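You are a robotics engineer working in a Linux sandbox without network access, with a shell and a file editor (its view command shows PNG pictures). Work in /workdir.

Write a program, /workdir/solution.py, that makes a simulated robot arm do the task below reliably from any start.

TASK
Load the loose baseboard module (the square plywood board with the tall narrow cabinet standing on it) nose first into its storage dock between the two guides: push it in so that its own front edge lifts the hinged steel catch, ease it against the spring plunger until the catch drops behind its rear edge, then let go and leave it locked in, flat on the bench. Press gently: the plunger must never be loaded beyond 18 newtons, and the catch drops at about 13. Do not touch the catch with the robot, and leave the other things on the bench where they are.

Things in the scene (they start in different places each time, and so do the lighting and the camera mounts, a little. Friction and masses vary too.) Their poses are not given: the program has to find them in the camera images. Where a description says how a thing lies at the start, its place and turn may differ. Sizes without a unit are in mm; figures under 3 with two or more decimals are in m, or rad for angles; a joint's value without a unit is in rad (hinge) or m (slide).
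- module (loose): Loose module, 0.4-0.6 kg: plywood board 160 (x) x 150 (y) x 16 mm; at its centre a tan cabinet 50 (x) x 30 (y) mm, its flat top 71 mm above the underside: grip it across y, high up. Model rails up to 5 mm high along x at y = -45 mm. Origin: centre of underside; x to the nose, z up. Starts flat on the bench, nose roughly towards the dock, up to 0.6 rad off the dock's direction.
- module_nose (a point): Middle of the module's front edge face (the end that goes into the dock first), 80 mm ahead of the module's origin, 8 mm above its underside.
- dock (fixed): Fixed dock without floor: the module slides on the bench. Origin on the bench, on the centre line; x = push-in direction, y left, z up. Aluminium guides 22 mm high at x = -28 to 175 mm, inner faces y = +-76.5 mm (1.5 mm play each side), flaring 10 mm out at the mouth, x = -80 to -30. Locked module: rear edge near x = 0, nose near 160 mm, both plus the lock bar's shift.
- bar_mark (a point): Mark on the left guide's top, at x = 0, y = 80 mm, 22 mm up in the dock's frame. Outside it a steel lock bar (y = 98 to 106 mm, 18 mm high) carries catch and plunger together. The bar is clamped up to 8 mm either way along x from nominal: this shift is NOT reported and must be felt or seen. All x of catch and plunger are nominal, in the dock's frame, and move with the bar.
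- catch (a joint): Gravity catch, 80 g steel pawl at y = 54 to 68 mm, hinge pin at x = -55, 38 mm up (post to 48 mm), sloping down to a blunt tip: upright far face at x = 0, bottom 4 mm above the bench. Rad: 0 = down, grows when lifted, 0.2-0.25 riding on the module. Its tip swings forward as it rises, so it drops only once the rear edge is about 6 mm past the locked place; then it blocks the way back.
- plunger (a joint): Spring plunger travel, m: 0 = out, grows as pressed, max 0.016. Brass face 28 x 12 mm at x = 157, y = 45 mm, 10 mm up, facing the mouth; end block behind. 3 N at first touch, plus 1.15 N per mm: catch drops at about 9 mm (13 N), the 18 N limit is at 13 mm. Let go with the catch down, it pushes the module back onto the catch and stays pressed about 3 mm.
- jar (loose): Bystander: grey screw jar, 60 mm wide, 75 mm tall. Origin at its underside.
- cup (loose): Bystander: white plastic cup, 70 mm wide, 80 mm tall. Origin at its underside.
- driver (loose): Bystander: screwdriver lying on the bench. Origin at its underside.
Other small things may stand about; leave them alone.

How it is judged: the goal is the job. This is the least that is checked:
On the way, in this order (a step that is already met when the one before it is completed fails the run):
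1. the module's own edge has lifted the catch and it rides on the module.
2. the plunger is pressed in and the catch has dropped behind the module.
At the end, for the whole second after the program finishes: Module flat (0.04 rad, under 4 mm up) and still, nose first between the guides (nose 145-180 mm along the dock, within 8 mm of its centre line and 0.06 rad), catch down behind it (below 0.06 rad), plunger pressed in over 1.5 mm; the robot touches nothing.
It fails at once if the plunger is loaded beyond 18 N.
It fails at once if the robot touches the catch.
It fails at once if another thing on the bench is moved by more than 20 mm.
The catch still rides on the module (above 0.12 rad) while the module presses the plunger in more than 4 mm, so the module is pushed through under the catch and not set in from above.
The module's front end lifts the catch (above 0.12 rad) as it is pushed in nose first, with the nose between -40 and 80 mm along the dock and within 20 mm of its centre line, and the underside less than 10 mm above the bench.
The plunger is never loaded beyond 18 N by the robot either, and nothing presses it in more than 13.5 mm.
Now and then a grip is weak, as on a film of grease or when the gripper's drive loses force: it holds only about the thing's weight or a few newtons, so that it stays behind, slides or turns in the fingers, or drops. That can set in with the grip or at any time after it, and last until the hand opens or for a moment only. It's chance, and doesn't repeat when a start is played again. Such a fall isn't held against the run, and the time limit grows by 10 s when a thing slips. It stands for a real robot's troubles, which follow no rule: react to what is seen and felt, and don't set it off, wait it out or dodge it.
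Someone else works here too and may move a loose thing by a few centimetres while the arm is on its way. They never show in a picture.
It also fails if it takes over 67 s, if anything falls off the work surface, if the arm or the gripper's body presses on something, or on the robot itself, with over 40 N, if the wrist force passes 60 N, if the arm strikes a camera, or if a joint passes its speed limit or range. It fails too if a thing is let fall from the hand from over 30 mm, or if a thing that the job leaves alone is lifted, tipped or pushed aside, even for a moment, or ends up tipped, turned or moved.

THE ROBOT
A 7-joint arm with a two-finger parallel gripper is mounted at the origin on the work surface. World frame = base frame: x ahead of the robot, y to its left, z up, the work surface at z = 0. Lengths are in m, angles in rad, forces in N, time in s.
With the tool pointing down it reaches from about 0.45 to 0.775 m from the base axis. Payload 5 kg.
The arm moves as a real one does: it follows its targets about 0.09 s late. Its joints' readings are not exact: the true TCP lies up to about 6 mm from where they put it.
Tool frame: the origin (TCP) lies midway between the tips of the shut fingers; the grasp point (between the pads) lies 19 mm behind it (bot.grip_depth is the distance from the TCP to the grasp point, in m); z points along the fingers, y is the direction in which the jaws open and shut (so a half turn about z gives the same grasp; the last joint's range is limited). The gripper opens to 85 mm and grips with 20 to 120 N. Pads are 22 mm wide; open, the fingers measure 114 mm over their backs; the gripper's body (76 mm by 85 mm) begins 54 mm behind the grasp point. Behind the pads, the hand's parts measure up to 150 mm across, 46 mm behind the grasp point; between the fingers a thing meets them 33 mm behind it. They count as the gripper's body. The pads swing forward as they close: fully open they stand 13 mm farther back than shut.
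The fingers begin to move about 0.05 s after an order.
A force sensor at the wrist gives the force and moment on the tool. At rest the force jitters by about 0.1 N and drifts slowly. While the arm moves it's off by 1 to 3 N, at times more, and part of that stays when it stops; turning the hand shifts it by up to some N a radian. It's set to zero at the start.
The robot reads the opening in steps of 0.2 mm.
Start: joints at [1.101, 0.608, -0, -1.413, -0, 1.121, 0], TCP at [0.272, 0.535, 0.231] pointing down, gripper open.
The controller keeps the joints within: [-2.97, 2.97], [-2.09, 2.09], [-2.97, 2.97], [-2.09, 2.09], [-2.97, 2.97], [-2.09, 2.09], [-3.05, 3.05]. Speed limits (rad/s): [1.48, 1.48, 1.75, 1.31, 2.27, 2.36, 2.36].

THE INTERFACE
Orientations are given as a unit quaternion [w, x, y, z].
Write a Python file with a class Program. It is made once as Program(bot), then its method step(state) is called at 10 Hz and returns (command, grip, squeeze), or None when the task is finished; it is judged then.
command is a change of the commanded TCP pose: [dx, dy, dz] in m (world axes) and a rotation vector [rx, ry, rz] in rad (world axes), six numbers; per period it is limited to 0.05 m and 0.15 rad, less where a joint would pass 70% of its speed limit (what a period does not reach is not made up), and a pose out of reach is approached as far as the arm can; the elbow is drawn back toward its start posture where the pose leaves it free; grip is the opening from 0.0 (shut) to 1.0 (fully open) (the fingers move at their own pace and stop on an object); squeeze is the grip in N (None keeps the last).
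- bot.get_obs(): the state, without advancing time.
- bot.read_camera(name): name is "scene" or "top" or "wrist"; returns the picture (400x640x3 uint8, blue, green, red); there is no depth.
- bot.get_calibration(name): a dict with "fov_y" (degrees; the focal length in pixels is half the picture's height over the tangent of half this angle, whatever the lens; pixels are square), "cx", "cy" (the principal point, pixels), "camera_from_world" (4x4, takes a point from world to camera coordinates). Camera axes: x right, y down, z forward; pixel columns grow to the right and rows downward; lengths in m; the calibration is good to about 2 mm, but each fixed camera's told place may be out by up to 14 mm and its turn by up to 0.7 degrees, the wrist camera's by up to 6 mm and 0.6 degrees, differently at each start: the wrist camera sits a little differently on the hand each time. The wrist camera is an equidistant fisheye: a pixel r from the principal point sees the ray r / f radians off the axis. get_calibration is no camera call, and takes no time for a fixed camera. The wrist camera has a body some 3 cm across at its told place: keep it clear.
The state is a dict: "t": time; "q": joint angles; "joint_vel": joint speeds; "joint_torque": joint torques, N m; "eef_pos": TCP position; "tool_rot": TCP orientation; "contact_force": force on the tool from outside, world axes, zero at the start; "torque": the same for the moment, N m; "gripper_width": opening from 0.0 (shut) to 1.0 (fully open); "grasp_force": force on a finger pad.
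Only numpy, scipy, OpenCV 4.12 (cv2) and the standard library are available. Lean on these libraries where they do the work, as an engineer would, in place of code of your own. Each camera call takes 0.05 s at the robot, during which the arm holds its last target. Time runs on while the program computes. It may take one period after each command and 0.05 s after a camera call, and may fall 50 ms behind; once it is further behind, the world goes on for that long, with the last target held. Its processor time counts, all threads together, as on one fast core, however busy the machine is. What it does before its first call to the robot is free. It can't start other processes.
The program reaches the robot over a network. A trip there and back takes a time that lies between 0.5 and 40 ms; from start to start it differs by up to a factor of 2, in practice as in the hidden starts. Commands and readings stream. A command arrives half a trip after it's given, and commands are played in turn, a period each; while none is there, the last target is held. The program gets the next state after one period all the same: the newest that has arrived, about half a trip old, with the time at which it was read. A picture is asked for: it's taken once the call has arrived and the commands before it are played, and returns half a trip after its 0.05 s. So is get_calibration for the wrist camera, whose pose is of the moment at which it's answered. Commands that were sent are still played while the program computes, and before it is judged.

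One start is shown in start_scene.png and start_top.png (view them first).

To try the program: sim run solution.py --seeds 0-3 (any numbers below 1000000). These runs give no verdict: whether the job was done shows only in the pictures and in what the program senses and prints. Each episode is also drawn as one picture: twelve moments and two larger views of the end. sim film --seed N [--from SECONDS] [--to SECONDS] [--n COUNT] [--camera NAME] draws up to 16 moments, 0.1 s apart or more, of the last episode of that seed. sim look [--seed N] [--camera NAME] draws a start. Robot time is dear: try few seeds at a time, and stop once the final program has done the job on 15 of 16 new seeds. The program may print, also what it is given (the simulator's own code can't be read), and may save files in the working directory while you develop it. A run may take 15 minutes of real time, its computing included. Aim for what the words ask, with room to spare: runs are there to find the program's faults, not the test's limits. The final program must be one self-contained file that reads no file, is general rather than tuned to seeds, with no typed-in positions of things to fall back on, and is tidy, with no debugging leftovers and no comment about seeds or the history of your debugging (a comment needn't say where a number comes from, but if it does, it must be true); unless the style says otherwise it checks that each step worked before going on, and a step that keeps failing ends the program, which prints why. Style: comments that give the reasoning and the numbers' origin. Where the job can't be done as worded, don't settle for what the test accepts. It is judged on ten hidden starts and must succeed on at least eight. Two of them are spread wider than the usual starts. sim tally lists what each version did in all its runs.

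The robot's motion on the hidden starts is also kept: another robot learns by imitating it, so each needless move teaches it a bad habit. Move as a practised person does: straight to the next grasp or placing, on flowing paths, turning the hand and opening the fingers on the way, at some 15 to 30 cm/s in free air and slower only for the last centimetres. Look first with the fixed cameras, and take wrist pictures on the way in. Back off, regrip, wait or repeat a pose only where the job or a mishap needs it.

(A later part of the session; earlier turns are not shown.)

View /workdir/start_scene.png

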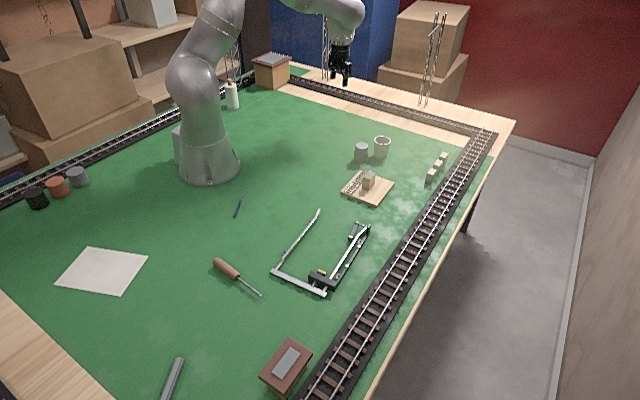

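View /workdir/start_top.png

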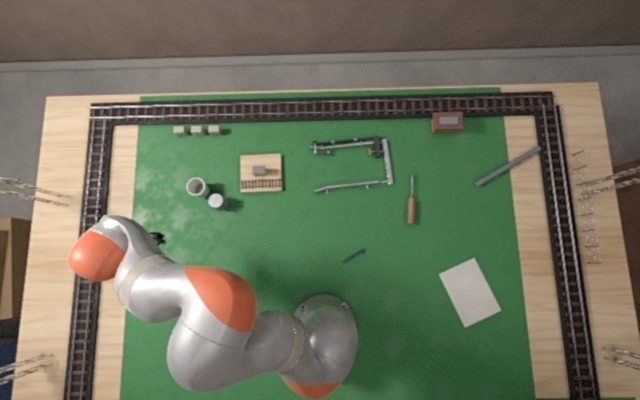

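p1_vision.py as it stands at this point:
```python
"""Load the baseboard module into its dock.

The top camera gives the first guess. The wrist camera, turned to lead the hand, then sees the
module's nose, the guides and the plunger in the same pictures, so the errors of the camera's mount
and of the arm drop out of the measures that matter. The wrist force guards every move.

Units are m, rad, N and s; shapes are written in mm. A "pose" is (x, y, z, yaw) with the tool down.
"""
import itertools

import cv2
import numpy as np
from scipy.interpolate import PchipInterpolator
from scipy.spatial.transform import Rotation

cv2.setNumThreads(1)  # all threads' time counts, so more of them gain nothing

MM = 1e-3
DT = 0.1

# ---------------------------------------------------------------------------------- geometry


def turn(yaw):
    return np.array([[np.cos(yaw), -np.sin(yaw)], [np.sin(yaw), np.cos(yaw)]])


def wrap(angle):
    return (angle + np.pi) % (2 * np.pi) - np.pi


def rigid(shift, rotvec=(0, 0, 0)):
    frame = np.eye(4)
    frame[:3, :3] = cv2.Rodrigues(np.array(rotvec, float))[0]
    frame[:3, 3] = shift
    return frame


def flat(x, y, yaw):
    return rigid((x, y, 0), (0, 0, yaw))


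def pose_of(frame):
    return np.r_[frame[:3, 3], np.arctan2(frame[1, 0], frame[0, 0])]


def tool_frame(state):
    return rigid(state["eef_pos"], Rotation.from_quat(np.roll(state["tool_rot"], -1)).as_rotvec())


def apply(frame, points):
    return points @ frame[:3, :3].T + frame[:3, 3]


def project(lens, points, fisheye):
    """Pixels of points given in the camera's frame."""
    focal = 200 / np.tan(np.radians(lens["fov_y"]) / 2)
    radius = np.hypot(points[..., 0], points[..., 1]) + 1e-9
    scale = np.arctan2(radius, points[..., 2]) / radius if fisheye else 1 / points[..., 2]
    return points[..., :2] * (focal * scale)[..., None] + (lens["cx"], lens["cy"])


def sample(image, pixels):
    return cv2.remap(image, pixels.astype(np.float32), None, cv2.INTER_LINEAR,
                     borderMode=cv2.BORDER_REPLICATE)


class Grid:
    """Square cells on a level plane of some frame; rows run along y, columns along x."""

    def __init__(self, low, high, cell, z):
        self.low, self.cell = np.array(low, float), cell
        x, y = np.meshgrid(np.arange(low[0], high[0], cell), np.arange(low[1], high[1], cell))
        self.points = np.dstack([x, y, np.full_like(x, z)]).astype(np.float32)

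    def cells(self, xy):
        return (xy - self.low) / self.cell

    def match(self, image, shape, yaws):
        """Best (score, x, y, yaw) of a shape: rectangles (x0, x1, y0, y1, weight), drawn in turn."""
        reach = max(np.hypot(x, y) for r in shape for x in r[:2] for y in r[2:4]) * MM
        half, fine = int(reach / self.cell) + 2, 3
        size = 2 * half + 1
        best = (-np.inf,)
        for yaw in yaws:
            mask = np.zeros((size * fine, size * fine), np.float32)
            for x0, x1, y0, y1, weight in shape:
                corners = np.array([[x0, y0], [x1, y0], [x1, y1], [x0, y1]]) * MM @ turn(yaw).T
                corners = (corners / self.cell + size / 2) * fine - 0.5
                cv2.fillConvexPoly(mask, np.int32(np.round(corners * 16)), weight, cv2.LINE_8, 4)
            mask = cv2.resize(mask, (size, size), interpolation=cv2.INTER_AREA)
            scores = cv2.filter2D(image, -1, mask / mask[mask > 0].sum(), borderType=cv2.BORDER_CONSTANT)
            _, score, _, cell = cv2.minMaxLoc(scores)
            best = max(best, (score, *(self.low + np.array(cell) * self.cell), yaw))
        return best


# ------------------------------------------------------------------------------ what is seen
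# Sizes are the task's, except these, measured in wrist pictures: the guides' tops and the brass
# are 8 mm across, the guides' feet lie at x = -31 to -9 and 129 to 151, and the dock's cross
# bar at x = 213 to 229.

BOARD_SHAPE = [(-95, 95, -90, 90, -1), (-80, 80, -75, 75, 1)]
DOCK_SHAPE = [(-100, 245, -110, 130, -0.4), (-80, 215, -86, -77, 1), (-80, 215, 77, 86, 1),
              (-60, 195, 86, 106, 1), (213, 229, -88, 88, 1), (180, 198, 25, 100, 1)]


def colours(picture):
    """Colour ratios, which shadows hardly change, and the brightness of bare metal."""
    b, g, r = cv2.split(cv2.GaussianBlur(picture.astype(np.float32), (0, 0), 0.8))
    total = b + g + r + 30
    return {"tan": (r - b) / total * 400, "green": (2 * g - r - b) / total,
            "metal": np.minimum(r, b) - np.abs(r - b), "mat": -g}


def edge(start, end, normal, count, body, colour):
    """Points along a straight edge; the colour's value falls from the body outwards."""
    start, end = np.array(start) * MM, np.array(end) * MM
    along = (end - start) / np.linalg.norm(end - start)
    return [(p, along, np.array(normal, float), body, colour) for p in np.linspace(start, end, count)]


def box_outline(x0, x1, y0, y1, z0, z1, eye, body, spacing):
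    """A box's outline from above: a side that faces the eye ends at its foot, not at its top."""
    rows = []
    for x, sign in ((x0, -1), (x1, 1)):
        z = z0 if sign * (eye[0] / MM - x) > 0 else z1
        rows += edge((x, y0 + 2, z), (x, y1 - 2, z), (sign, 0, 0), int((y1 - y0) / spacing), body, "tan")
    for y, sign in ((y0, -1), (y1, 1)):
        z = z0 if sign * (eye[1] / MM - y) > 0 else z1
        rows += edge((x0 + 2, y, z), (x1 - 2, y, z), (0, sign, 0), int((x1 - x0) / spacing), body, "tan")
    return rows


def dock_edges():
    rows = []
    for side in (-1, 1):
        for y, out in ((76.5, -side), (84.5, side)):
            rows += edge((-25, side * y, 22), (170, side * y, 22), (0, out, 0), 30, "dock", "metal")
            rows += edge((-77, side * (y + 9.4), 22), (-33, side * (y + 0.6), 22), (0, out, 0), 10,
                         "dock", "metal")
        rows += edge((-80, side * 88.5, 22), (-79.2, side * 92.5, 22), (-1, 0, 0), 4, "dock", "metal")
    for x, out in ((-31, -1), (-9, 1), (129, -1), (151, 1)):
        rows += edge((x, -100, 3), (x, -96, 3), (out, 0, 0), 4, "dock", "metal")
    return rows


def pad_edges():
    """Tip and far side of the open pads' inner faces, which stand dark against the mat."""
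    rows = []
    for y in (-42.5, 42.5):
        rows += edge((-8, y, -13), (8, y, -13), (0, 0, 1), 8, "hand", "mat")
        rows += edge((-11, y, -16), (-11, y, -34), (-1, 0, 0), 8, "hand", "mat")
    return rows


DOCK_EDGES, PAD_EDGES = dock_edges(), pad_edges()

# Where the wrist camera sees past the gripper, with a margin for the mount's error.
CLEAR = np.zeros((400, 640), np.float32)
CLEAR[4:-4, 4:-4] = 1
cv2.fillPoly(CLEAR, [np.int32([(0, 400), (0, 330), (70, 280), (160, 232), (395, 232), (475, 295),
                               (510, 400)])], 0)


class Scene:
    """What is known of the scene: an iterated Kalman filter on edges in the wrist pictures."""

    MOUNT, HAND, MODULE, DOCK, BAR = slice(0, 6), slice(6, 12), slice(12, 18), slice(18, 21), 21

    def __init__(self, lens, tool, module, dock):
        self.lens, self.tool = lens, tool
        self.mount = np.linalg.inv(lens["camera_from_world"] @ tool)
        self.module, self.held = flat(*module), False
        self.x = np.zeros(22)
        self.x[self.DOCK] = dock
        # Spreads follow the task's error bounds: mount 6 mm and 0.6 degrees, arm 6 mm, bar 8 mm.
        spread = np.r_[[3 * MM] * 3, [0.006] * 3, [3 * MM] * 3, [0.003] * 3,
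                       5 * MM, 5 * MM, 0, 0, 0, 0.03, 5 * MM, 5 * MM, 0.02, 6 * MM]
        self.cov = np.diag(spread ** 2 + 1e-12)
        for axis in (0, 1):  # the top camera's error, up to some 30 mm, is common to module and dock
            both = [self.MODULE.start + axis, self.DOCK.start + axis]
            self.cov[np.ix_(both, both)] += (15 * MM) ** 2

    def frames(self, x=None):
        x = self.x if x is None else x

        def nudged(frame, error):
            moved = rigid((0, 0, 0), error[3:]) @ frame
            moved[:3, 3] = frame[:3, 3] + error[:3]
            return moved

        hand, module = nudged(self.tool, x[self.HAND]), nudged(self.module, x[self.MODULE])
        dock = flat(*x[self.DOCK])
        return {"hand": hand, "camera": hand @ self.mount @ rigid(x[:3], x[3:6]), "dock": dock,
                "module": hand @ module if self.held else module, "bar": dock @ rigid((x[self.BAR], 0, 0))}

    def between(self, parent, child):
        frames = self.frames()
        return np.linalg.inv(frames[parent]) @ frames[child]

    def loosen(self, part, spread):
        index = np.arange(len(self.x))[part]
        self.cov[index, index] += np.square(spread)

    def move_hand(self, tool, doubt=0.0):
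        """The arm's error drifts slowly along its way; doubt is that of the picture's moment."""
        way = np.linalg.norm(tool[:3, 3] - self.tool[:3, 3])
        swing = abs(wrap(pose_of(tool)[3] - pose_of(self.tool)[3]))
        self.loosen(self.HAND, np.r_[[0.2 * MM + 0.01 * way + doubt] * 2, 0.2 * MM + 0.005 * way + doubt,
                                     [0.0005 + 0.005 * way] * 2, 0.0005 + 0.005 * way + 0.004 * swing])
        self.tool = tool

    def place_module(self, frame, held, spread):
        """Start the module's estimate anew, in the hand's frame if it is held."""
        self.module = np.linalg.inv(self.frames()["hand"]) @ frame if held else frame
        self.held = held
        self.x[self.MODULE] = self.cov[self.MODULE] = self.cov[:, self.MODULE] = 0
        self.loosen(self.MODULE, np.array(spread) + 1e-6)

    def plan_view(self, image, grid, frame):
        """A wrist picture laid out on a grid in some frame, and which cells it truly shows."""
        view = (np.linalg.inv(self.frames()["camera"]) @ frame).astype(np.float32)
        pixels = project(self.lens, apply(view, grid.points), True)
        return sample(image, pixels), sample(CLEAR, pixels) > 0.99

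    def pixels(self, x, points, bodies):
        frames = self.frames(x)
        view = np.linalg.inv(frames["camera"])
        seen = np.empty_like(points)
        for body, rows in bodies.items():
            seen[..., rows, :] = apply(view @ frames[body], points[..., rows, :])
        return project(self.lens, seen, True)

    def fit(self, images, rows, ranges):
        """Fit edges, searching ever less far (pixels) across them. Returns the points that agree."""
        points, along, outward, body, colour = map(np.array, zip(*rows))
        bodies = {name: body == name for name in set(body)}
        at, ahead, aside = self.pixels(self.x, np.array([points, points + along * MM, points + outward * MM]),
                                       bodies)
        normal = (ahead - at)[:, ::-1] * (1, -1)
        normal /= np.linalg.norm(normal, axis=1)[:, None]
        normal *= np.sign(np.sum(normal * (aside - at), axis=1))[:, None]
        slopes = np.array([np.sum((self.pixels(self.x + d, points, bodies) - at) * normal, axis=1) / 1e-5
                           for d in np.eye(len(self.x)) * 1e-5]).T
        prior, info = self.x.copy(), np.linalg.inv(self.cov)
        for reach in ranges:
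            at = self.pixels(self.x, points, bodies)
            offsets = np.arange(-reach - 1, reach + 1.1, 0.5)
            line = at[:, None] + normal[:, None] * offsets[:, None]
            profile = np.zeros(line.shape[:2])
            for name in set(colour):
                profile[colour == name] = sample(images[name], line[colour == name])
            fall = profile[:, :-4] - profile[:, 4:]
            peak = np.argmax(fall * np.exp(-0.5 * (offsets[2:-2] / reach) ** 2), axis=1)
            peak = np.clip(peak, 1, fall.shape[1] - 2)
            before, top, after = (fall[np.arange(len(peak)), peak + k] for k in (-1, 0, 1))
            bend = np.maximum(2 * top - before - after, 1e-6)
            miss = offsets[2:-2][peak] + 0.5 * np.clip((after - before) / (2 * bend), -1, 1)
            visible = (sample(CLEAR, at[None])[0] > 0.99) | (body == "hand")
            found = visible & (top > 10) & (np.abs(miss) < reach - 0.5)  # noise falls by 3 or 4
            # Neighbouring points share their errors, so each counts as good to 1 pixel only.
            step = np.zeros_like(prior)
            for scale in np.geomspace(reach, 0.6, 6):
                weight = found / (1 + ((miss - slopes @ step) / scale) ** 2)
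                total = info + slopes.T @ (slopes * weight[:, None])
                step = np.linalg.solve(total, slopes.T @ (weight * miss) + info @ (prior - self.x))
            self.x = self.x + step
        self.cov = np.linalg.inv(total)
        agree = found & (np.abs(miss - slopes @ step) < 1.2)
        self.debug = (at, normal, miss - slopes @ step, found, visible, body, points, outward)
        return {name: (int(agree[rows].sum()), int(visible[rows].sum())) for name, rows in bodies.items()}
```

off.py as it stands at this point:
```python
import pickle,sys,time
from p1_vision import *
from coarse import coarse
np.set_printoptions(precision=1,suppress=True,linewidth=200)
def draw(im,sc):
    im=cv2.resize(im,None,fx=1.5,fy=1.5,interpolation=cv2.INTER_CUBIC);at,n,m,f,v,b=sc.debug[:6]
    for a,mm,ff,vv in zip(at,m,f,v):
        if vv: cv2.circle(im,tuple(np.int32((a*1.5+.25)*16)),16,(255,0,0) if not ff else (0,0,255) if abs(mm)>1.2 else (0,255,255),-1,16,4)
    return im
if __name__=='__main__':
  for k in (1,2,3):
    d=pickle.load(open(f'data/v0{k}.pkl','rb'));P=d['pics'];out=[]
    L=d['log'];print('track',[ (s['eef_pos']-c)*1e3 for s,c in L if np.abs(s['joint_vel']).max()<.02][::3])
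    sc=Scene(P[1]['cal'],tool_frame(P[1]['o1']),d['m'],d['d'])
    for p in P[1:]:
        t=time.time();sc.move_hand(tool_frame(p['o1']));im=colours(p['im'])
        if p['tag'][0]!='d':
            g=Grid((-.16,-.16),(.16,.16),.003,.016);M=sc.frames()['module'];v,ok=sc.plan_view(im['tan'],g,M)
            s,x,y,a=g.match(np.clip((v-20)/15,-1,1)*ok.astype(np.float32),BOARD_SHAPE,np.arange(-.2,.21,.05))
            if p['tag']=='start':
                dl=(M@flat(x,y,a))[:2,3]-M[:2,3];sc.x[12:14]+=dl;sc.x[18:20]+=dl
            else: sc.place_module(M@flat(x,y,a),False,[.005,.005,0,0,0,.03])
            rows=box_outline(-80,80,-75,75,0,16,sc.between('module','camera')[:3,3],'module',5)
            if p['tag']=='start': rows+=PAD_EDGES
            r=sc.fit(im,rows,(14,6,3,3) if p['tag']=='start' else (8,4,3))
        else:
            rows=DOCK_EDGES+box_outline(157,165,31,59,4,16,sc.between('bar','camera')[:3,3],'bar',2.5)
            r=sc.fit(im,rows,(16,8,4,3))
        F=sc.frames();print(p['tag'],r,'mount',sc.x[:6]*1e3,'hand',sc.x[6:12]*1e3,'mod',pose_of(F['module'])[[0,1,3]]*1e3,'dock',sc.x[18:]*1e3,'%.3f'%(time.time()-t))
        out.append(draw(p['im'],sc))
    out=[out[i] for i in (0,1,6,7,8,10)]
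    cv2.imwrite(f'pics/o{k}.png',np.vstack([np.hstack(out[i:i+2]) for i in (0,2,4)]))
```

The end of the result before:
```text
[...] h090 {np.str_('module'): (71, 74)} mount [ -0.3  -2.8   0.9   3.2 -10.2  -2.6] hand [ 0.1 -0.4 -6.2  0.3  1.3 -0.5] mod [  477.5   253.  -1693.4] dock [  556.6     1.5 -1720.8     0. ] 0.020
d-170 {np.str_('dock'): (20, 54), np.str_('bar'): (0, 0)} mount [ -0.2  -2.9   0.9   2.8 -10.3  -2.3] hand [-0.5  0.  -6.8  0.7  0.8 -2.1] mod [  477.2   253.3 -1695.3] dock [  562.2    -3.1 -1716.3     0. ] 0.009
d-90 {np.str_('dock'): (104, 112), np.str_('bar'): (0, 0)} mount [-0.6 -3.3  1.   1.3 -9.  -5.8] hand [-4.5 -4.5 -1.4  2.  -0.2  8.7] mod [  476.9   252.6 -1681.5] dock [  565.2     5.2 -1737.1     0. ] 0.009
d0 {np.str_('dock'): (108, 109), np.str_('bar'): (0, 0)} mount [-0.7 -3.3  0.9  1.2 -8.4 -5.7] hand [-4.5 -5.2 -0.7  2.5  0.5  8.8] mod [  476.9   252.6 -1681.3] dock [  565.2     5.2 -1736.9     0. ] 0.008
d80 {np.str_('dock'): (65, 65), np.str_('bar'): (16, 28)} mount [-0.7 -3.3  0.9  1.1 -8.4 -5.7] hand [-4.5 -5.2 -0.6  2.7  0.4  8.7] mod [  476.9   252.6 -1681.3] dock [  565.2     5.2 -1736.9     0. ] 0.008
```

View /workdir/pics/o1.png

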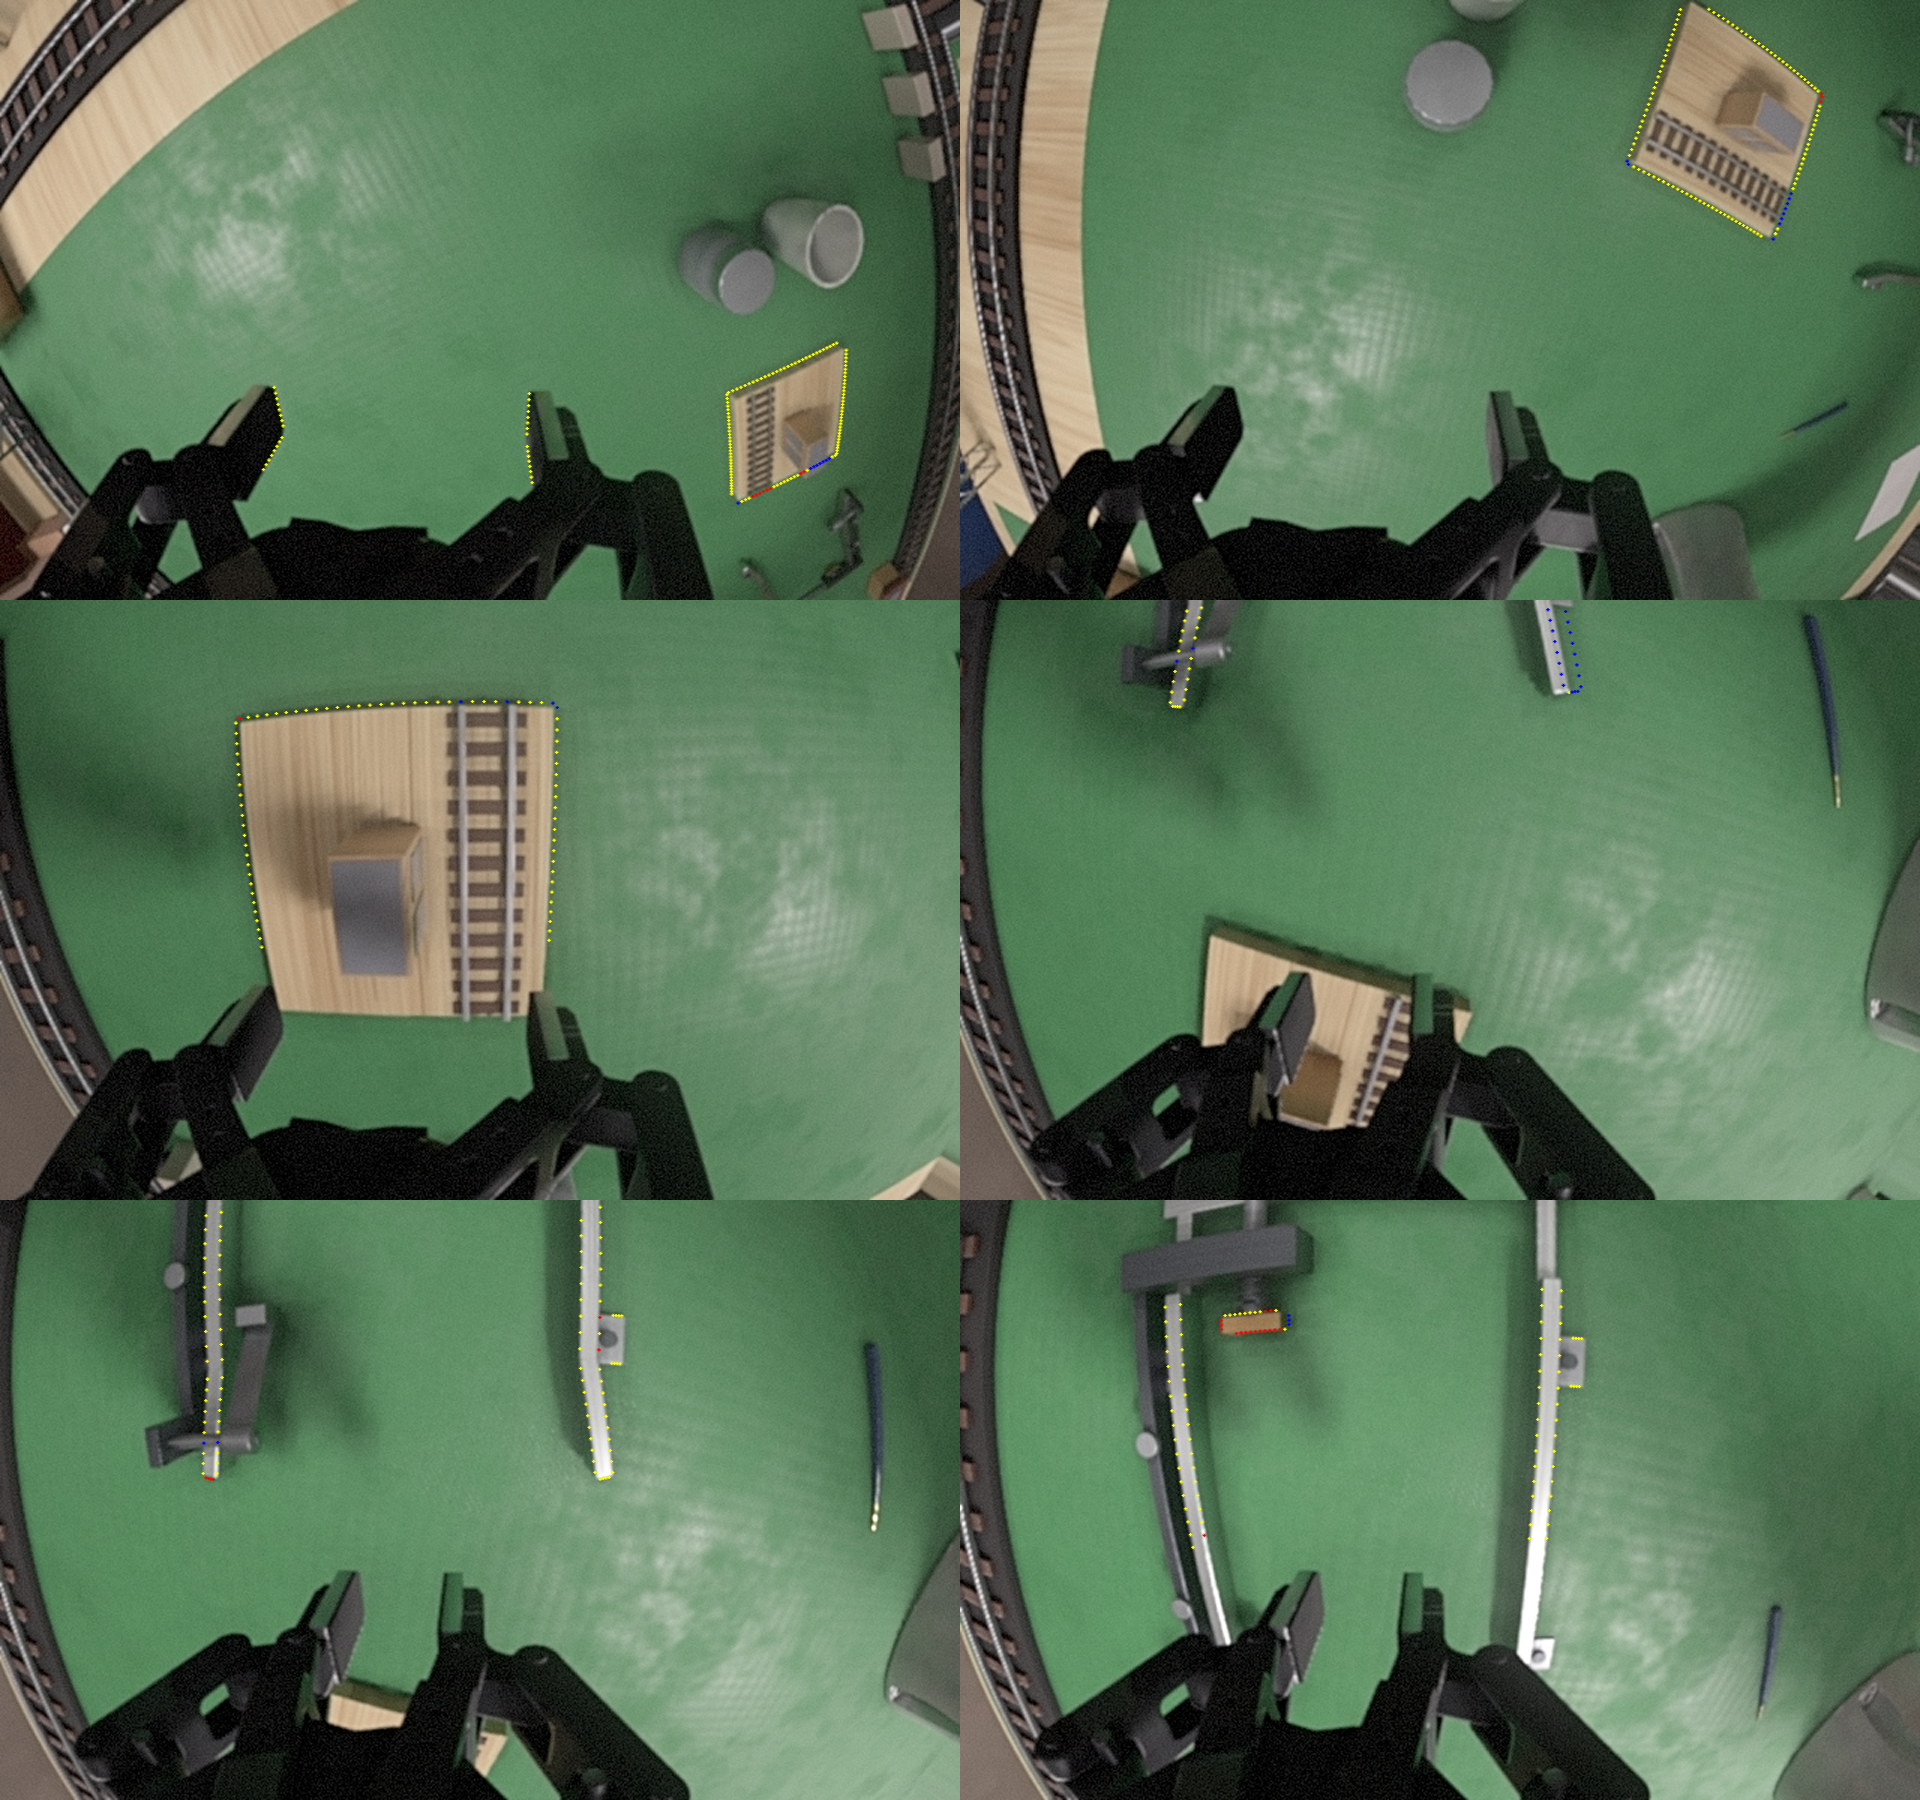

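```bash
cd /workdir; python3 - <<'E'
s=open('p1_vision.py').read()
a=s.index('def box_outline');b=s.index('def dock_edges')
s=s[:a]+'''def top_edges(x0, x1, y0, y1, z, body, spacing):
    """The rim of a wooden or brass top face, which is brighter than its sides and the mat."""
    rows = []
    for x, out in ((x0, -1), (x1, 1)):
        rows += edge((x, y0 + 2, z), (x, y1 - 2, z), (out, 0, 0), int((y1 - y0) / spacing), body, "warm")
    for y, out in ((y0, -1), (y1, 1)):
        rows += edge((x0 + 2, y, z), (x1 - 2, y, z), (0, out, 0), int((x1 - x0) / spacing), body, "warm")
    return rows


'''+s[b:]
s=s.replace('"mat": -g}','"warm": r + 0.3 * (r - b), "mat": -g}')
open('p1_vision.py','w').write(s)
s=open('off.py').read()
s=s.replace("box_outline(-80,80,-75,75,0,16,sc.between('module','camera')[:3,3],'module',5)","top_edges(-80,80,-75,75,16,'module',5)")
s=s.replace("box_outline(157,165,31,59,4,16,sc.between('bar','camera')[:3,3],'bar',2.5)","top_edges(157,165,31,59,16,'bar',2.5)")
s=s.replace("sc.move_hand(tool_frame(p['o1']))","sc.move_hand(at(p,float(sys.argv[1])))")
s=s.replace("if __name__","""def at(p,lag):
    a,b=p['o0'],p['o1'];u=(b['t']-lag-a['t'])/(b['t']-a['t'])
    return tool_frame({k:a[k]*(1-u)+u*b[k]*(np.sign(a[k]@b[k]) if k=='tool_rot' else 1) for k in('eef_pos','tool_rot')})
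if __name__""")
s=s.replace("print(p['tag'],r,","print(p['tag'],'%.3f'%(p['o1']['t']-p['o0']['t']),list(r.values()),")
s=s.replace("        out.append(","""        _,_,m,f,v,b,pt,o=sc.debug
        if len(sys.argv)>2:
          for bb in set(b):
            for oo in np.unique(o,axis=0):
              for sd in (-1,1):
                q=f&(b==bb)&(o==oo).all(1)&(np.sign(pt[:,1])==sd)
                if q.sum()>2: print('   ',bb,oo,sd,'%.2f'%np.median(m[q]),end='')
          print()
        out.append(""")
open('off.py','w').write(s)
E
python3 off.py .05 1 | grep -v track; python3 off.py .06 | grep -E '^(mov|h200)'
```

```text
start 0.075 [(31, 32), (106, 122)] mount [ 4.2 -2.4  3.9 -3.2 -8.1 -0.6] hand [ 0.3 -0.1 -5.5  0.5  3.8  0.1] mod [  512.7   188.  -1698. ] dock [  526.   -120.2 -1390.8     0. ] 0.027
    hand [-1.  0.  0.] -1 0.17    hand [-1.  0.  0.] 1 -0.24    hand [0. 0. 1.] -1 -0.01    hand [0. 0. 1.] 1 0.33    module [-1.  0.  0.] -1 -0.21    module [-1.  0.  0.] 1 -0.12    module [ 0. -1.  0.] -1 0.31    module [0. 1. 0.] 1 0.32    module [1. 0. 0.] -1 -0.28    module [1. 0. 0.] 1 -0.55
mov 0.067 [(121, 121)] mount [ 4.1 -1.1  3.4  6.4 -7.2 -0.9] hand [-0.8  2.3 -0.5 -2.8  5.8  0.5] mod [  520.6   185.9 -1699.2] dock [  527.1  -119.5 -1390.8     0. ] 0.023
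    module [-1.  0.  0.] -1 -0.17    module [-1.  0.  0.] 1 -0.28    module [ 0. -1.  0.] -1 -0.03    module [0. 1. 0.] 1 -0.09    module [1. 0. 0.] -1 -0.22    module [1. 0. 0.] 1 -0.69
mov 0.067 [(69, 69)] mount [ 4.1 -1.1  3.4  6.2 -7.1 -0.8] hand [-1.1  2.9 -0.5 -2.7  5.9  0.4] mod [  523.5   185.2 -1697.5] dock [  526.9  -119.2 -1390.8     0. ] 0.020
    module [-1.  0.  0.] -1 0.03    module [-1.  0.  0.] 1 0.03    module [ 0. -1.  0.] -1 0.00    module [1. 0. 0.] -1 0.08
mov 0.075 [(124, 124)] mount [ 3.9 -1.1  3.4  6.3 -6.2 -0.9] hand [-1.1  2.8 -1.1 -2.5  6.   0.9] mod [  525.1   183.3 -1704.4] dock [  527.1  -119.1 -1390.8     0. ] 0.020
    module [-1.  0.  0.] -1 -0.08    module [-1.  0.  0.] 1 -0.13    module [ 0. -1.  0.] -1 0.08    module [0. 1. 0.] 1 0.10    module [1. 0. 0.] -1 -0.08    module [1. 0. 0.] 1 -0.09
h200 0.067 [(124, 124)] mount [ 3.9 -1.2  3.4  5.9 -6.2 -0.8] hand [-0.9  2.2 -1.3 -2.   5.6  0.7] mod [  526.    183.1 -1700.1] dock [  527.3  -119.5 -1390.8     0. ] 0.020
    module [-1.  0.  0.] -1 0.04    module [-1.  0.  0.] 1 -0.21    module [ 0. -1.  0.] -1 0.13    module [0. 1. 0.] 1 0.11    module [1. 0. 0.] -1 -0.04    module [1. 0. 0.] 1 -0.02
h130 0.075 [(85, 85)] mount [ 3.9 -1.2  3.4  5.7 -6.1 -0.9] hand [-0.6  1.6 -1.3 -1.8  5.6  0.6] mod [  526.6   183.1 -1699. ] dock [  527.4  -119.7 -1390.8     0. ] 0.019
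    module [ 0. -1.  0.] -1 -0.01    module [0. 1. 0.] 1 0.02    module [1. 0. 0.] -1 0.02    module [1. 0. 0.] 1 -0.04
h090 0.067 [(77, 77)] mount [ 3.9 -1.2  3.4  5.4 -6.  -0.9] hand [-0.3  1.1 -1.2 -1.4  5.5  0.7] mod [  527.1   182.8 -1700.2] dock [  527.5  -120.  -1390.8     0. ] 0.020
    module [ 0. -1.  0.] -1 -0.04    module [0. 1. 0.] 1 -0.05    module [1. 0. 0.] -1 -0.04    module [1. 0. 0.] 1 0.07
d-170 0.067 [(0, 0), (42, 44)] mount [ 3.7 -1.3  3.4  5.5 -5.2 -1.8] hand [-1.4  1.  -1.  -1.3  5.8  0. ] mod [  526.5   182.8 -1699.6] dock [  538.4  -119.3 -1400.8     0. ] 0.008
    dock [-1.  0.  0.] -1 0.11    dock [-1.  0.  0.] 1 -0.07    dock [ 0. -1.  0.] -1 -0.07    dock [ 0. -1.  0.] 1 0.41    dock [0. 1. 0.] -1 -0.02    dock [0. 1. 0.] 1 0.18
d-90 0.075 [(0, 0), (92, 96)] mount [ 3.6 -1.3  3.3  5.4 -4.4 -1.9] hand [-1.7  0.7 -0.7 -0.7  6.9  0.7] mod [  526.5   182.7 -1698.5] dock [  538.7  -119.3 -1397.6     0. ] 0.008
    dock [-1.  0.  0.] -1 0.25    dock [-1.  0.  0.] 1 -0.67    dock [ 0. -1.  0.] -1 -0.25    dock [ 0. -1.  0.] 1 0.05    dock [0. 1. 0.] -1 -0.47    dock [0. 1. 0.] 1 0.14    dock [1. 0. 0.] -1 -0.62
d0 0.067 [(0, 0), (102, 104)] mount [ 3.5 -1.3  3.3  5.4 -3.4 -2. ] hand [-1.6  0.  -0.5 -0.1  8.8  1.3] mod [  526.5   182.8 -1697.3] dock [  538.9  -119.3 -1396.1     0. ] 0.009
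    dock [-1.  0.  0.] -1 0.05    dock [ 0. -1.  0.] -1 -0.45    dock [ 0. -1.  0.] 1 0.32    dock [0. 1. 0.] -1 -0.46    dock [0. 1. 0.] 1 0.22    dock [1. 0. 0.] -1 0.06
d80 0.067 [(27, 28), (78, 78)] mount [ 3.4 -1.3  3.3  5.4 -3.2 -2. ] hand [-1.6 -0.2 -0.7  0.   9.2  1.4] mod [  526.5   182.8 -1697. ] dock [  538.9  -119.3 -1395.6    -2.8] 0.009
    bar [-1.  0.  0.] 1 -0.27    bar [ 0. -1.  0.] 1 -0.21    bar [0. 1. 0.] 1 -0.13    bar [1. 0. 0.] 1 -0.35    dock [-1.  0.  0.] -1 0.41    dock [ 0. -1.  0.] -1 -0.43    dock [ 0. -1.  0.] 1 0.39    dock [0. 1. 0.] -1 -0.44    dock [0. 1. 0.] 1 0.29    dock [1. 0. 0.] -1 0.48
start 0.075 [(31, 32), (103, 108)] mount [-1.   0.7  4.9  3.1  0.2  0.8] hand [ 0.2  0.1 -1.7  0.7 -0.2  0.2] mod [  472.    311.3 -1830.3] dock [  552.7  -119.7 -1510.8     0. ] 0.020
    hand [-1.  0.  0.] -1 -0.02    hand [-1.  0.  0.] 1 -0.04    hand [0. 0. 1.] -1 -0.03    hand [0. 0. 1.] 1 0.04    module [-1.  0.  0.] -1 -0.02    module [-1.  0.  0.] 1 0.07    module [ 0. -1.  0.] -1 -0.02    module [0. 1. 0.] 1 -0.03    module [1. 0. 0.] -1 0.18    module [1. 0. 0.] 1 0.06
mov 0.083 [(112, 112)] mount [-1.   0.9  4.9  4.1 -0.1  1. ] hand [-0.4 -0.2 -2.   0.7 -1.3 -0.2] mod [  472.7   313.1 -1830.1] dock [  552.4  -119.7 -1510.8     0. ] 0.019
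    module [-1.  0.  0.] -1 0.15    module [-1.  0.  0.] 1 0.08    module [ 0. -1.  0.] -1 -0.06    module [0. 1. 0.] 1 -0.13    module [1. 0. 0.] -1 0.37    module [1. 0. 0.] 1 0.02
mov 0.083 [(118, 118)] mount [-1.1  1.   4.8  4.8  0.6  1.1] hand [-0.5 -0.5 -2.5 -0.  -1.4 -0.4] mod [  461.5   333.8 -1828.8] dock [  552.5  -119.8 -1510.8     0. ] 0.019
    module [-1.  0.  0.] -1 0.21    module [-1.  0.  0.] 1 0.13    module [ 0. -1.  0.] -1 -0.07    module [0. 1. 0.] 1 -0.09    module [1. 0. 0.] -1 0.06    module [1. 0. 0.] 1 0.09
mov 0.083 [(101, 101)] mount [-1.1  1.   4.8  5.4  0.7  1. ] hand [-0.3 -0.9 -2.4 -0.5 -0.8 -0.3] mod [  462.5   332.9 -1828.8] dock [  552.6  -120.  -1510.8     0. ] 0.019
    module [-1.  0.  0.] 1 0.16    module [ 0. -1.  0.] -1 -0.09    module [0. 1. 0.] 1 -0.08    module [1. 0. 0.] -1 -0.00    module [1. 0. 0.] 1 0.07
h200 0.075 [(79, 79)] mount [-1.2  1.   4.8  5.5  1.1  0.7] hand [-0.9 -1.7 -2.1 -0.4 -0.3  0.3] mod [  462.4   331.7 -1831.4] dock [  552.4  -120.2 -1510.8     0. ] 0.019
    module [ 0. -1.  0.] -1 -0.06    module [0. 1. 0.] 1 -0.07    module [1. 0. 0.] -1 -0.03    module [1. 0. 0.] 1 0.03
h130 0.075 [(66, 66)] mount [-1.2  1.   4.8  5.6  1.4  0.6] hand [-1.1 -2.2 -1.6 -0.3  0.1  0.4] mod [  462.5   331.8 -1829.8] dock [  552.3  -120.4 -1510.8     0. ] 0.018
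    module [ 0. -1.  0.] -1 -0.07    module [0. 1. 0.] 1 -0.06    module [1. 0. 0.] -1 0.01    module [1. 0. 0.] 1 0.04
h090 0.075 [(60, 60)] mount [-1.3  1.   4.7  5.6  1.5  0.5] hand [-1.4 -2.5 -1.4 -0.3  0.2  0.6] mod [  462.4   331.8 -1830.6] dock [  552.2  -120.5 -1510.8     0. ] 0.020
    module [ 0. -1.  0.] -1 -0.05    module [0. 1. 0.] 1 -0.05    module [1. 0. 0.] -1 -0.06    module [1. 0. 0.] 1 0.03
d-170 0.075 [(0, 0), (71, 73)] mount [-1.5  1.   4.7  6.2  2.8 -0.9] hand [-1.9 -3.8 -1.9 -0.5  1.4  4.4] mod [  462.1   331.4 -1826.1] dock [  555.6  -113.6 -1541.6     0. ] 0.008
    dock [-1.  0.  0.] -1 -0.20    dock [-1.  0.  0.] 1 -0.03    dock [ 0. -1.  0.] -1 0.17    dock [ 0. -1.  0.] 1 0.09    dock [0. 1. 0.] -1 -0.03    dock [0. 1. 0.] 1 0.07    dock [1. 0. 0.] -1 -0.32
d-90 0.083 [(0, 0), (117, 117)] mount [-1.6  1.   4.7  5.9  3.1 -1. ] hand [-2.  -4.1 -1.6  0.1  1.6  5.1] mod [  462.1   331.3 -1825.3] dock [  555.7  -113.6 -1540.9     0. ] 0.010
    dock [-1.  0.  0.] -1 0.34    dock [-1.  0.  0.] 1 -0.13    dock [ 0. -1.  0.] -1 -0.12    dock [ 0. -1.  0.] 1 0.14    dock [0. 1. 0.] -1 -0.08    dock [0. 1. 0.] 1 0.16    dock [1. 0. 0.] -1 -0.03
d0 0.083 [(27, 28), (99, 99)] mount [-1.6  1.   4.7  5.8  3.4 -1. ] hand [-2.  -4.2 -1.6  0.6  2.1  5.3] mod [  462.1   331.3 -1825.3] dock [  555.7  -113.7 -1540.9    -7. ] 0.008
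    bar [-1.  0.  0.] 1 0.10    bar [ 0. -1.  0.] 1 -0.16    bar [0. 1. 0.] 1 -0.34    bar [1. 0. 0.] 1 0.23    dock [-1.  0.  0.] -1 0.23    dock [ 0. -1.  0.] -1 -0.21    dock [ 0. -1.  0.] 1 0.22    dock [0. 1. 0.] -1 -0.35    dock [0. 1. 0.] 1 0.26    dock [1. 0. 0.] -1 0.43
d80 0.083 [(27, 28), (56, 56)] mount [-1.6  1.   4.7  5.8  3.4 -1. ] hand [-2.  -4.3 -1.7  0.5  2.   5.5] mod [  462.1   331.3 -1825.1] dock [  555.7  -113.7 -1540.7    -6.9] 0.008
    bar [-1.  0.  0.] 1 -0.32    bar [ 0. -1.  0.] 1 -0.15    bar [0. 1. 0.] 1 -0.11    bar [1. 0. 0.] 1 -0.31    dock [-1.  0.  0.] -1 0.24    dock [ 0. -1.  0.] -1 -0.05    dock [ 0. -1.  0.] 1 0.31    dock [0. 1. 0.] -1 -0.12    dock [0. 1. 0.] 1 0.38    dock [1. 0. 0.] -1 0.09
start 0.083 [(32, 32), (69, 92)] mount [-0.8 -1.5  0.3 11.9 -6.6 -2. ] hand [ 0.3 -0.4 -3.6  3.2 -0.   0. ] mod [  456.6   274.9 -1703.4] dock [  559.2     6.1 -1720.8     0. ] 0.020
    hand [-1.  0.  0.] -1 -0.00    hand [-1.  0.  0.] 1 0.05    hand [0. 0. 1.] -1 0.09    hand [0. 0. 1.] 1 -0.04    module [-1.  0.  0.] -1 0.01    module [-1.  0.  0.] 1 0.38    module [ 0. -1.  0.] -1 -0.22    module [0. 1. 0.] 1 -0.04    module [1. 0. 0.] -1 1.79    module [1. 0. 0.] 1 1.66
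mov 0.083 [(118, 124)] mount [ -0.1  -1.4   0.5  13.4 -11.4  -2.3] hand [-0.2 -0.8 -2.5  6.  -2.5 -0.1] mod [  458.4   264.8 -1710.3] dock [  557.9     6.8 -1720.8     0. ] 0.019
    module [-1.  0.  0.] -1 0.45    module [-1.  0.  0.] 1 0.32    module [ 0. -1.  0.] -1 -0.25    module [0. 1. 0.] 1 -0.26    module [1. 0. 0.] -1 0.75    module [1. 0. 0.] 1 0.72
mov 0.083 [(104, 104)] mount [  0.   -1.4   0.5  12.8 -12.2  -2.3] hand [-0.3 -0.6 -2.   6.4 -2.4 -0.4] mod [  460.7   261.6 -1705.1] dock [  557.6     6.8 -1720.8     0. ] 0.020
    module [-1.  0.  0.] -1 0.04    module [-1.  0.  0.] 1 0.02    module [ 0. -1.  0.] -1 -0.05    module [0. 1. 0.] 1 -0.14    module [1. 0. 0.] -1 0.01    module [1. 0. 0.] 1 0.24
mov 0.075 [(122, 124)] mount [  0.1  -1.4   0.5  12.8 -12.6  -2.1] hand [ 0.  -0.6 -1.7  6.2 -2.2 -0.9] mod [  462.    262.3 -1696.8] dock [  557.6     6.7 -1720.8     0. ] 0.019
    module [-1.  0.  0.] -1 0.10    module [-1.  0.  0.] 1 0.07    module [ 0. -1.  0.] -1 -0.09    module [0. 1. 0.] 1 -0.10    module [1. 0. 0.] -1 0.06    module [1. 0. 0.] 1 0.10
h200 0.083 [(92, 92)] mount [  0.1  -1.5   0.5  12.5 -12.5  -2.3] hand [-0.3 -1.6 -1.4  6.5 -2.  -0.6] mod [  461.6   261.3 -1695.3] dock [  557.6     6.3 -1720.8     0. ] 0.020
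    module [ 0. -1.  0.] -1 -0.04    module [0. 1. 0.] 1 -0.06    module [1. 0. 0.] -1 -0.09    module [1. 0. 0.] 1 0.02
h130 0.075 [(82, 82)] mount [  0.1  -1.5   0.5  12.4 -12.6  -2.5] hand [-0.5 -2.4 -1.3  6.6 -2.1 -0.6] mod [  477.9   251.8 -1694.1] dock [  557.5     5.9 -1720.8     0. ] 0.020
    module [ 0. -1.  0.] -1 -0.03    module [0. 1. 0.] 1 -0.02    module [1. 0. 0.] -1 -0.02    module [1. 0. 0.] 1 0.05
h090 0.083 [(74, 74)] mount [  0.1  -1.6   0.6  12.2 -12.5  -2.5] hand [-0.7 -2.8 -1.1  6.8 -2.2 -0.7] mod [  477.7   251.8 -1692.1] dock [  557.4     5.7 -1720.8     0. ] 0.020
    module [ 0. -1.  0.] -1 -0.04    module [0. 1. 0.] 1 -0.01    module [1. 0. 0.] -1 -0.10    module [1. 0. 0.] 1 0.03
d-170 0.083 [(0, 0), (66, 68)] mount [ -0.2  -1.6   0.5  12.5 -11.1  -3.7] hand [-1.7 -2.9 -1.9  7.3 -1.5  1.3] mod [  477.2   251.7 -1688.7] dock [  566.6     6.7 -1748.2     0. ] 0.008
    dock [-1.  0.  0.] -1 -0.09    dock [-1.  0.  0.] 1 0.00    dock [ 0. -1.  0.] -1 -0.07    dock [ 0. -1.  0.] 1 -0.06    dock [0. 1. 0.] -1 -0.30    dock [0. 1. 0.] 1 0.00    dock [1. 0. 0.] -1 -0.42
d-90 0.083 [(0, 0), (108, 112)] mount [ -0.3  -1.7   0.5  11.8 -10.3  -4. ] hand [-2.2 -3.2 -1.4  8.5 -1.1  2.6] mod [  477.2   251.7 -1686.8] dock [  566.9     6.6 -1745.3     0. ] 0.008
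    dock [-1.  0.  0.] -1 -0.03    dock [-1.  0.  0.] 1 -0.15    dock [ 0. -1.  0.] -1 -0.58    dock [ 0. -1.  0.] 1 0.02    dock [0. 1. 0.] -1 -0.28    dock [0. 1. 0.] 1 0.04    dock [1. 0. 0.] -1 -0.24
d0 0.083 [(0, 0), (109, 109)] mount [-0.5 -1.8  0.5 11.3 -9.4 -4.2] hand [-2.6 -3.6 -0.9  9.8 -0.3  3.9] mod [  477.2   251.7 -1685. ] dock [  567.2     6.5 -1743.3     0. ] 0.008
    dock [-1.  0.  0.] -1 0.41    dock [ 0. -1.  0.] -1 -0.40    dock [ 0. -1.  0.] 1 -0.00    dock [0. 1. 0.] -1 -0.43    dock [0. 1. 0.] 1 0.02    dock [1. 0. 0.] -1 0.12
d80 0.075 [(27, 28), (65, 65)] mount [-0.5 -1.8  0.4 11.3 -9.2 -4.4] hand [-2.8 -3.5 -0.8 10.  -0.2  4.6] mod [  477.2   251.6 -1684.1] dock [  567.3     6.5 -1742.3     1.1] 0.009
    bar [-1.  0.  0.] 1 0.02    bar [ 0. -1.  0.] 1 -0.08    bar [0. 1. 0.] 1 -0.15    bar [1. 0. 0.] 1 0.03    dock [-1.  0.  0.] -1 0.64    dock [ 0. -1.  0.] -1 -0.43    dock [ 0. -1.  0.] 1 0.03    dock [0. 1. 0.] -1 -0.40    dock [0. 1. 0.] 1 0.03    dock [1. 0. 0.] -1 0.53
mov 0.067 [(121, 121)] mount [ 4.1 -1.1  3.4  6.4 -7.2 -0.8] hand [-0.3  2.1 -0.6 -2.8  5.7  0.3] mod [  522.9   189.1 -1687.5] dock [  527.4  -119.7 -1390.8     0. ] 0.029
mov 0.067 [(69, 69)] mount [ 4.1 -1.1  3.4  6.1 -7.1 -0.6] hand [-1.1  2.9 -0.6 -2.6  5.8  0.1] mod [  524.2   188.1 -1685.3] dock [  526.9  -119.3 -1390.8     0. ] 0.022
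mov 0.075 [(124, 124)] mount [ 4.  -1.1  3.4  6.2 -6.2 -0.7] hand [-0.9  3.1 -1.2 -2.4  5.9  0.8] mod [  525.1   185.2 -1695.8] dock [  527.2  -119.1 -1390.8     0. ] 0.023
h200 0.067 [(124, 124)] mount [ 3.9 -1.2  3.4  5.8 -6.1 -0.9] hand [-0.8  2.2 -1.3 -1.9  5.6  1.1] mod [  526.1   183.2 -1699.4] dock [  527.4  -119.5 -1390.8     0. ] 0.020
mov 0.083 [(112, 112)] mount [-1.   0.9  4.9  4.  -0.1  1.4] hand [-0.4 -0.1 -2.1  0.7 -1.4 -0.6] mod [  473.6   315.8 -1817.8] dock [  552.3  -119.7 -1510.8     0. ] 0.018
mov 0.083 [(118, 118)] mount [-1.1  1.   4.9  4.6  0.7  1.5] hand [-1.  -0.1 -2.6  0.1 -1.3 -0.8] mod [  460.6   336.2 -1815.9] dock [  552.1  -119.6 -1510.8     0. ] 0.019
mov 0.083 [(101, 101)] mount [-1.2  1.   4.8  5.3  1.1  1.3] hand [-1.5 -0.8 -2.5 -0.3 -0.6 -0.4] mod [  460.4   334.  -1819.2] dock [  551.8  -119.9 -1510.8     0. ] 0.018
h200 0.075 [(79, 79)] mount [-1.2  1.   4.8  5.3  1.4  0.9] hand [-1.6 -1.6 -2.2 -0.2 -0.2  0.7] mod [  461.5   331.9 -1830.8] dock [  551.9  -120.2 -1510.8     0. ] 0.019
mov 0.083 [(117, 124)] mount [ -0.1  -1.3   0.4  13.8 -11.2  -2.3] hand [ 0.4 -0.8 -2.7  6.  -2.7 -0.2] mod [  460.4   267.3 -1698.6] dock [  558.4     7.  -1720.8     0. ] 0.020
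mov 0.083 [(104, 104)] mount [  0.   -1.4   0.5  13.4 -12.   -2.2] hand [ 0.4 -1.1 -2.3  6.2 -2.6 -0.6] mod [  461.9   262.9 -1692.9] dock [  558.2     6.6 -1720.8     0. ] 0.019
mov 0.075 [(122, 124)] mount [  0.1  -1.4   0.5  13.3 -12.3  -2.2] hand [ 0.1 -1.5 -1.8  6.3 -2.3 -0.9] mod [  461.8   262.2 -1687.5] dock [  558.      6.4 -1720.8     0. ] 0.019
h200 0.083 [(92, 92)] mount [  0.   -1.5   0.5  12.9 -12.   -2.5] hand [-0.2 -2.4 -1.5  6.6 -2.  -0.1] mod [  461.6   260.5 -1694.2] dock [  557.9     6.  -1720.8     0. ] 0.020
```

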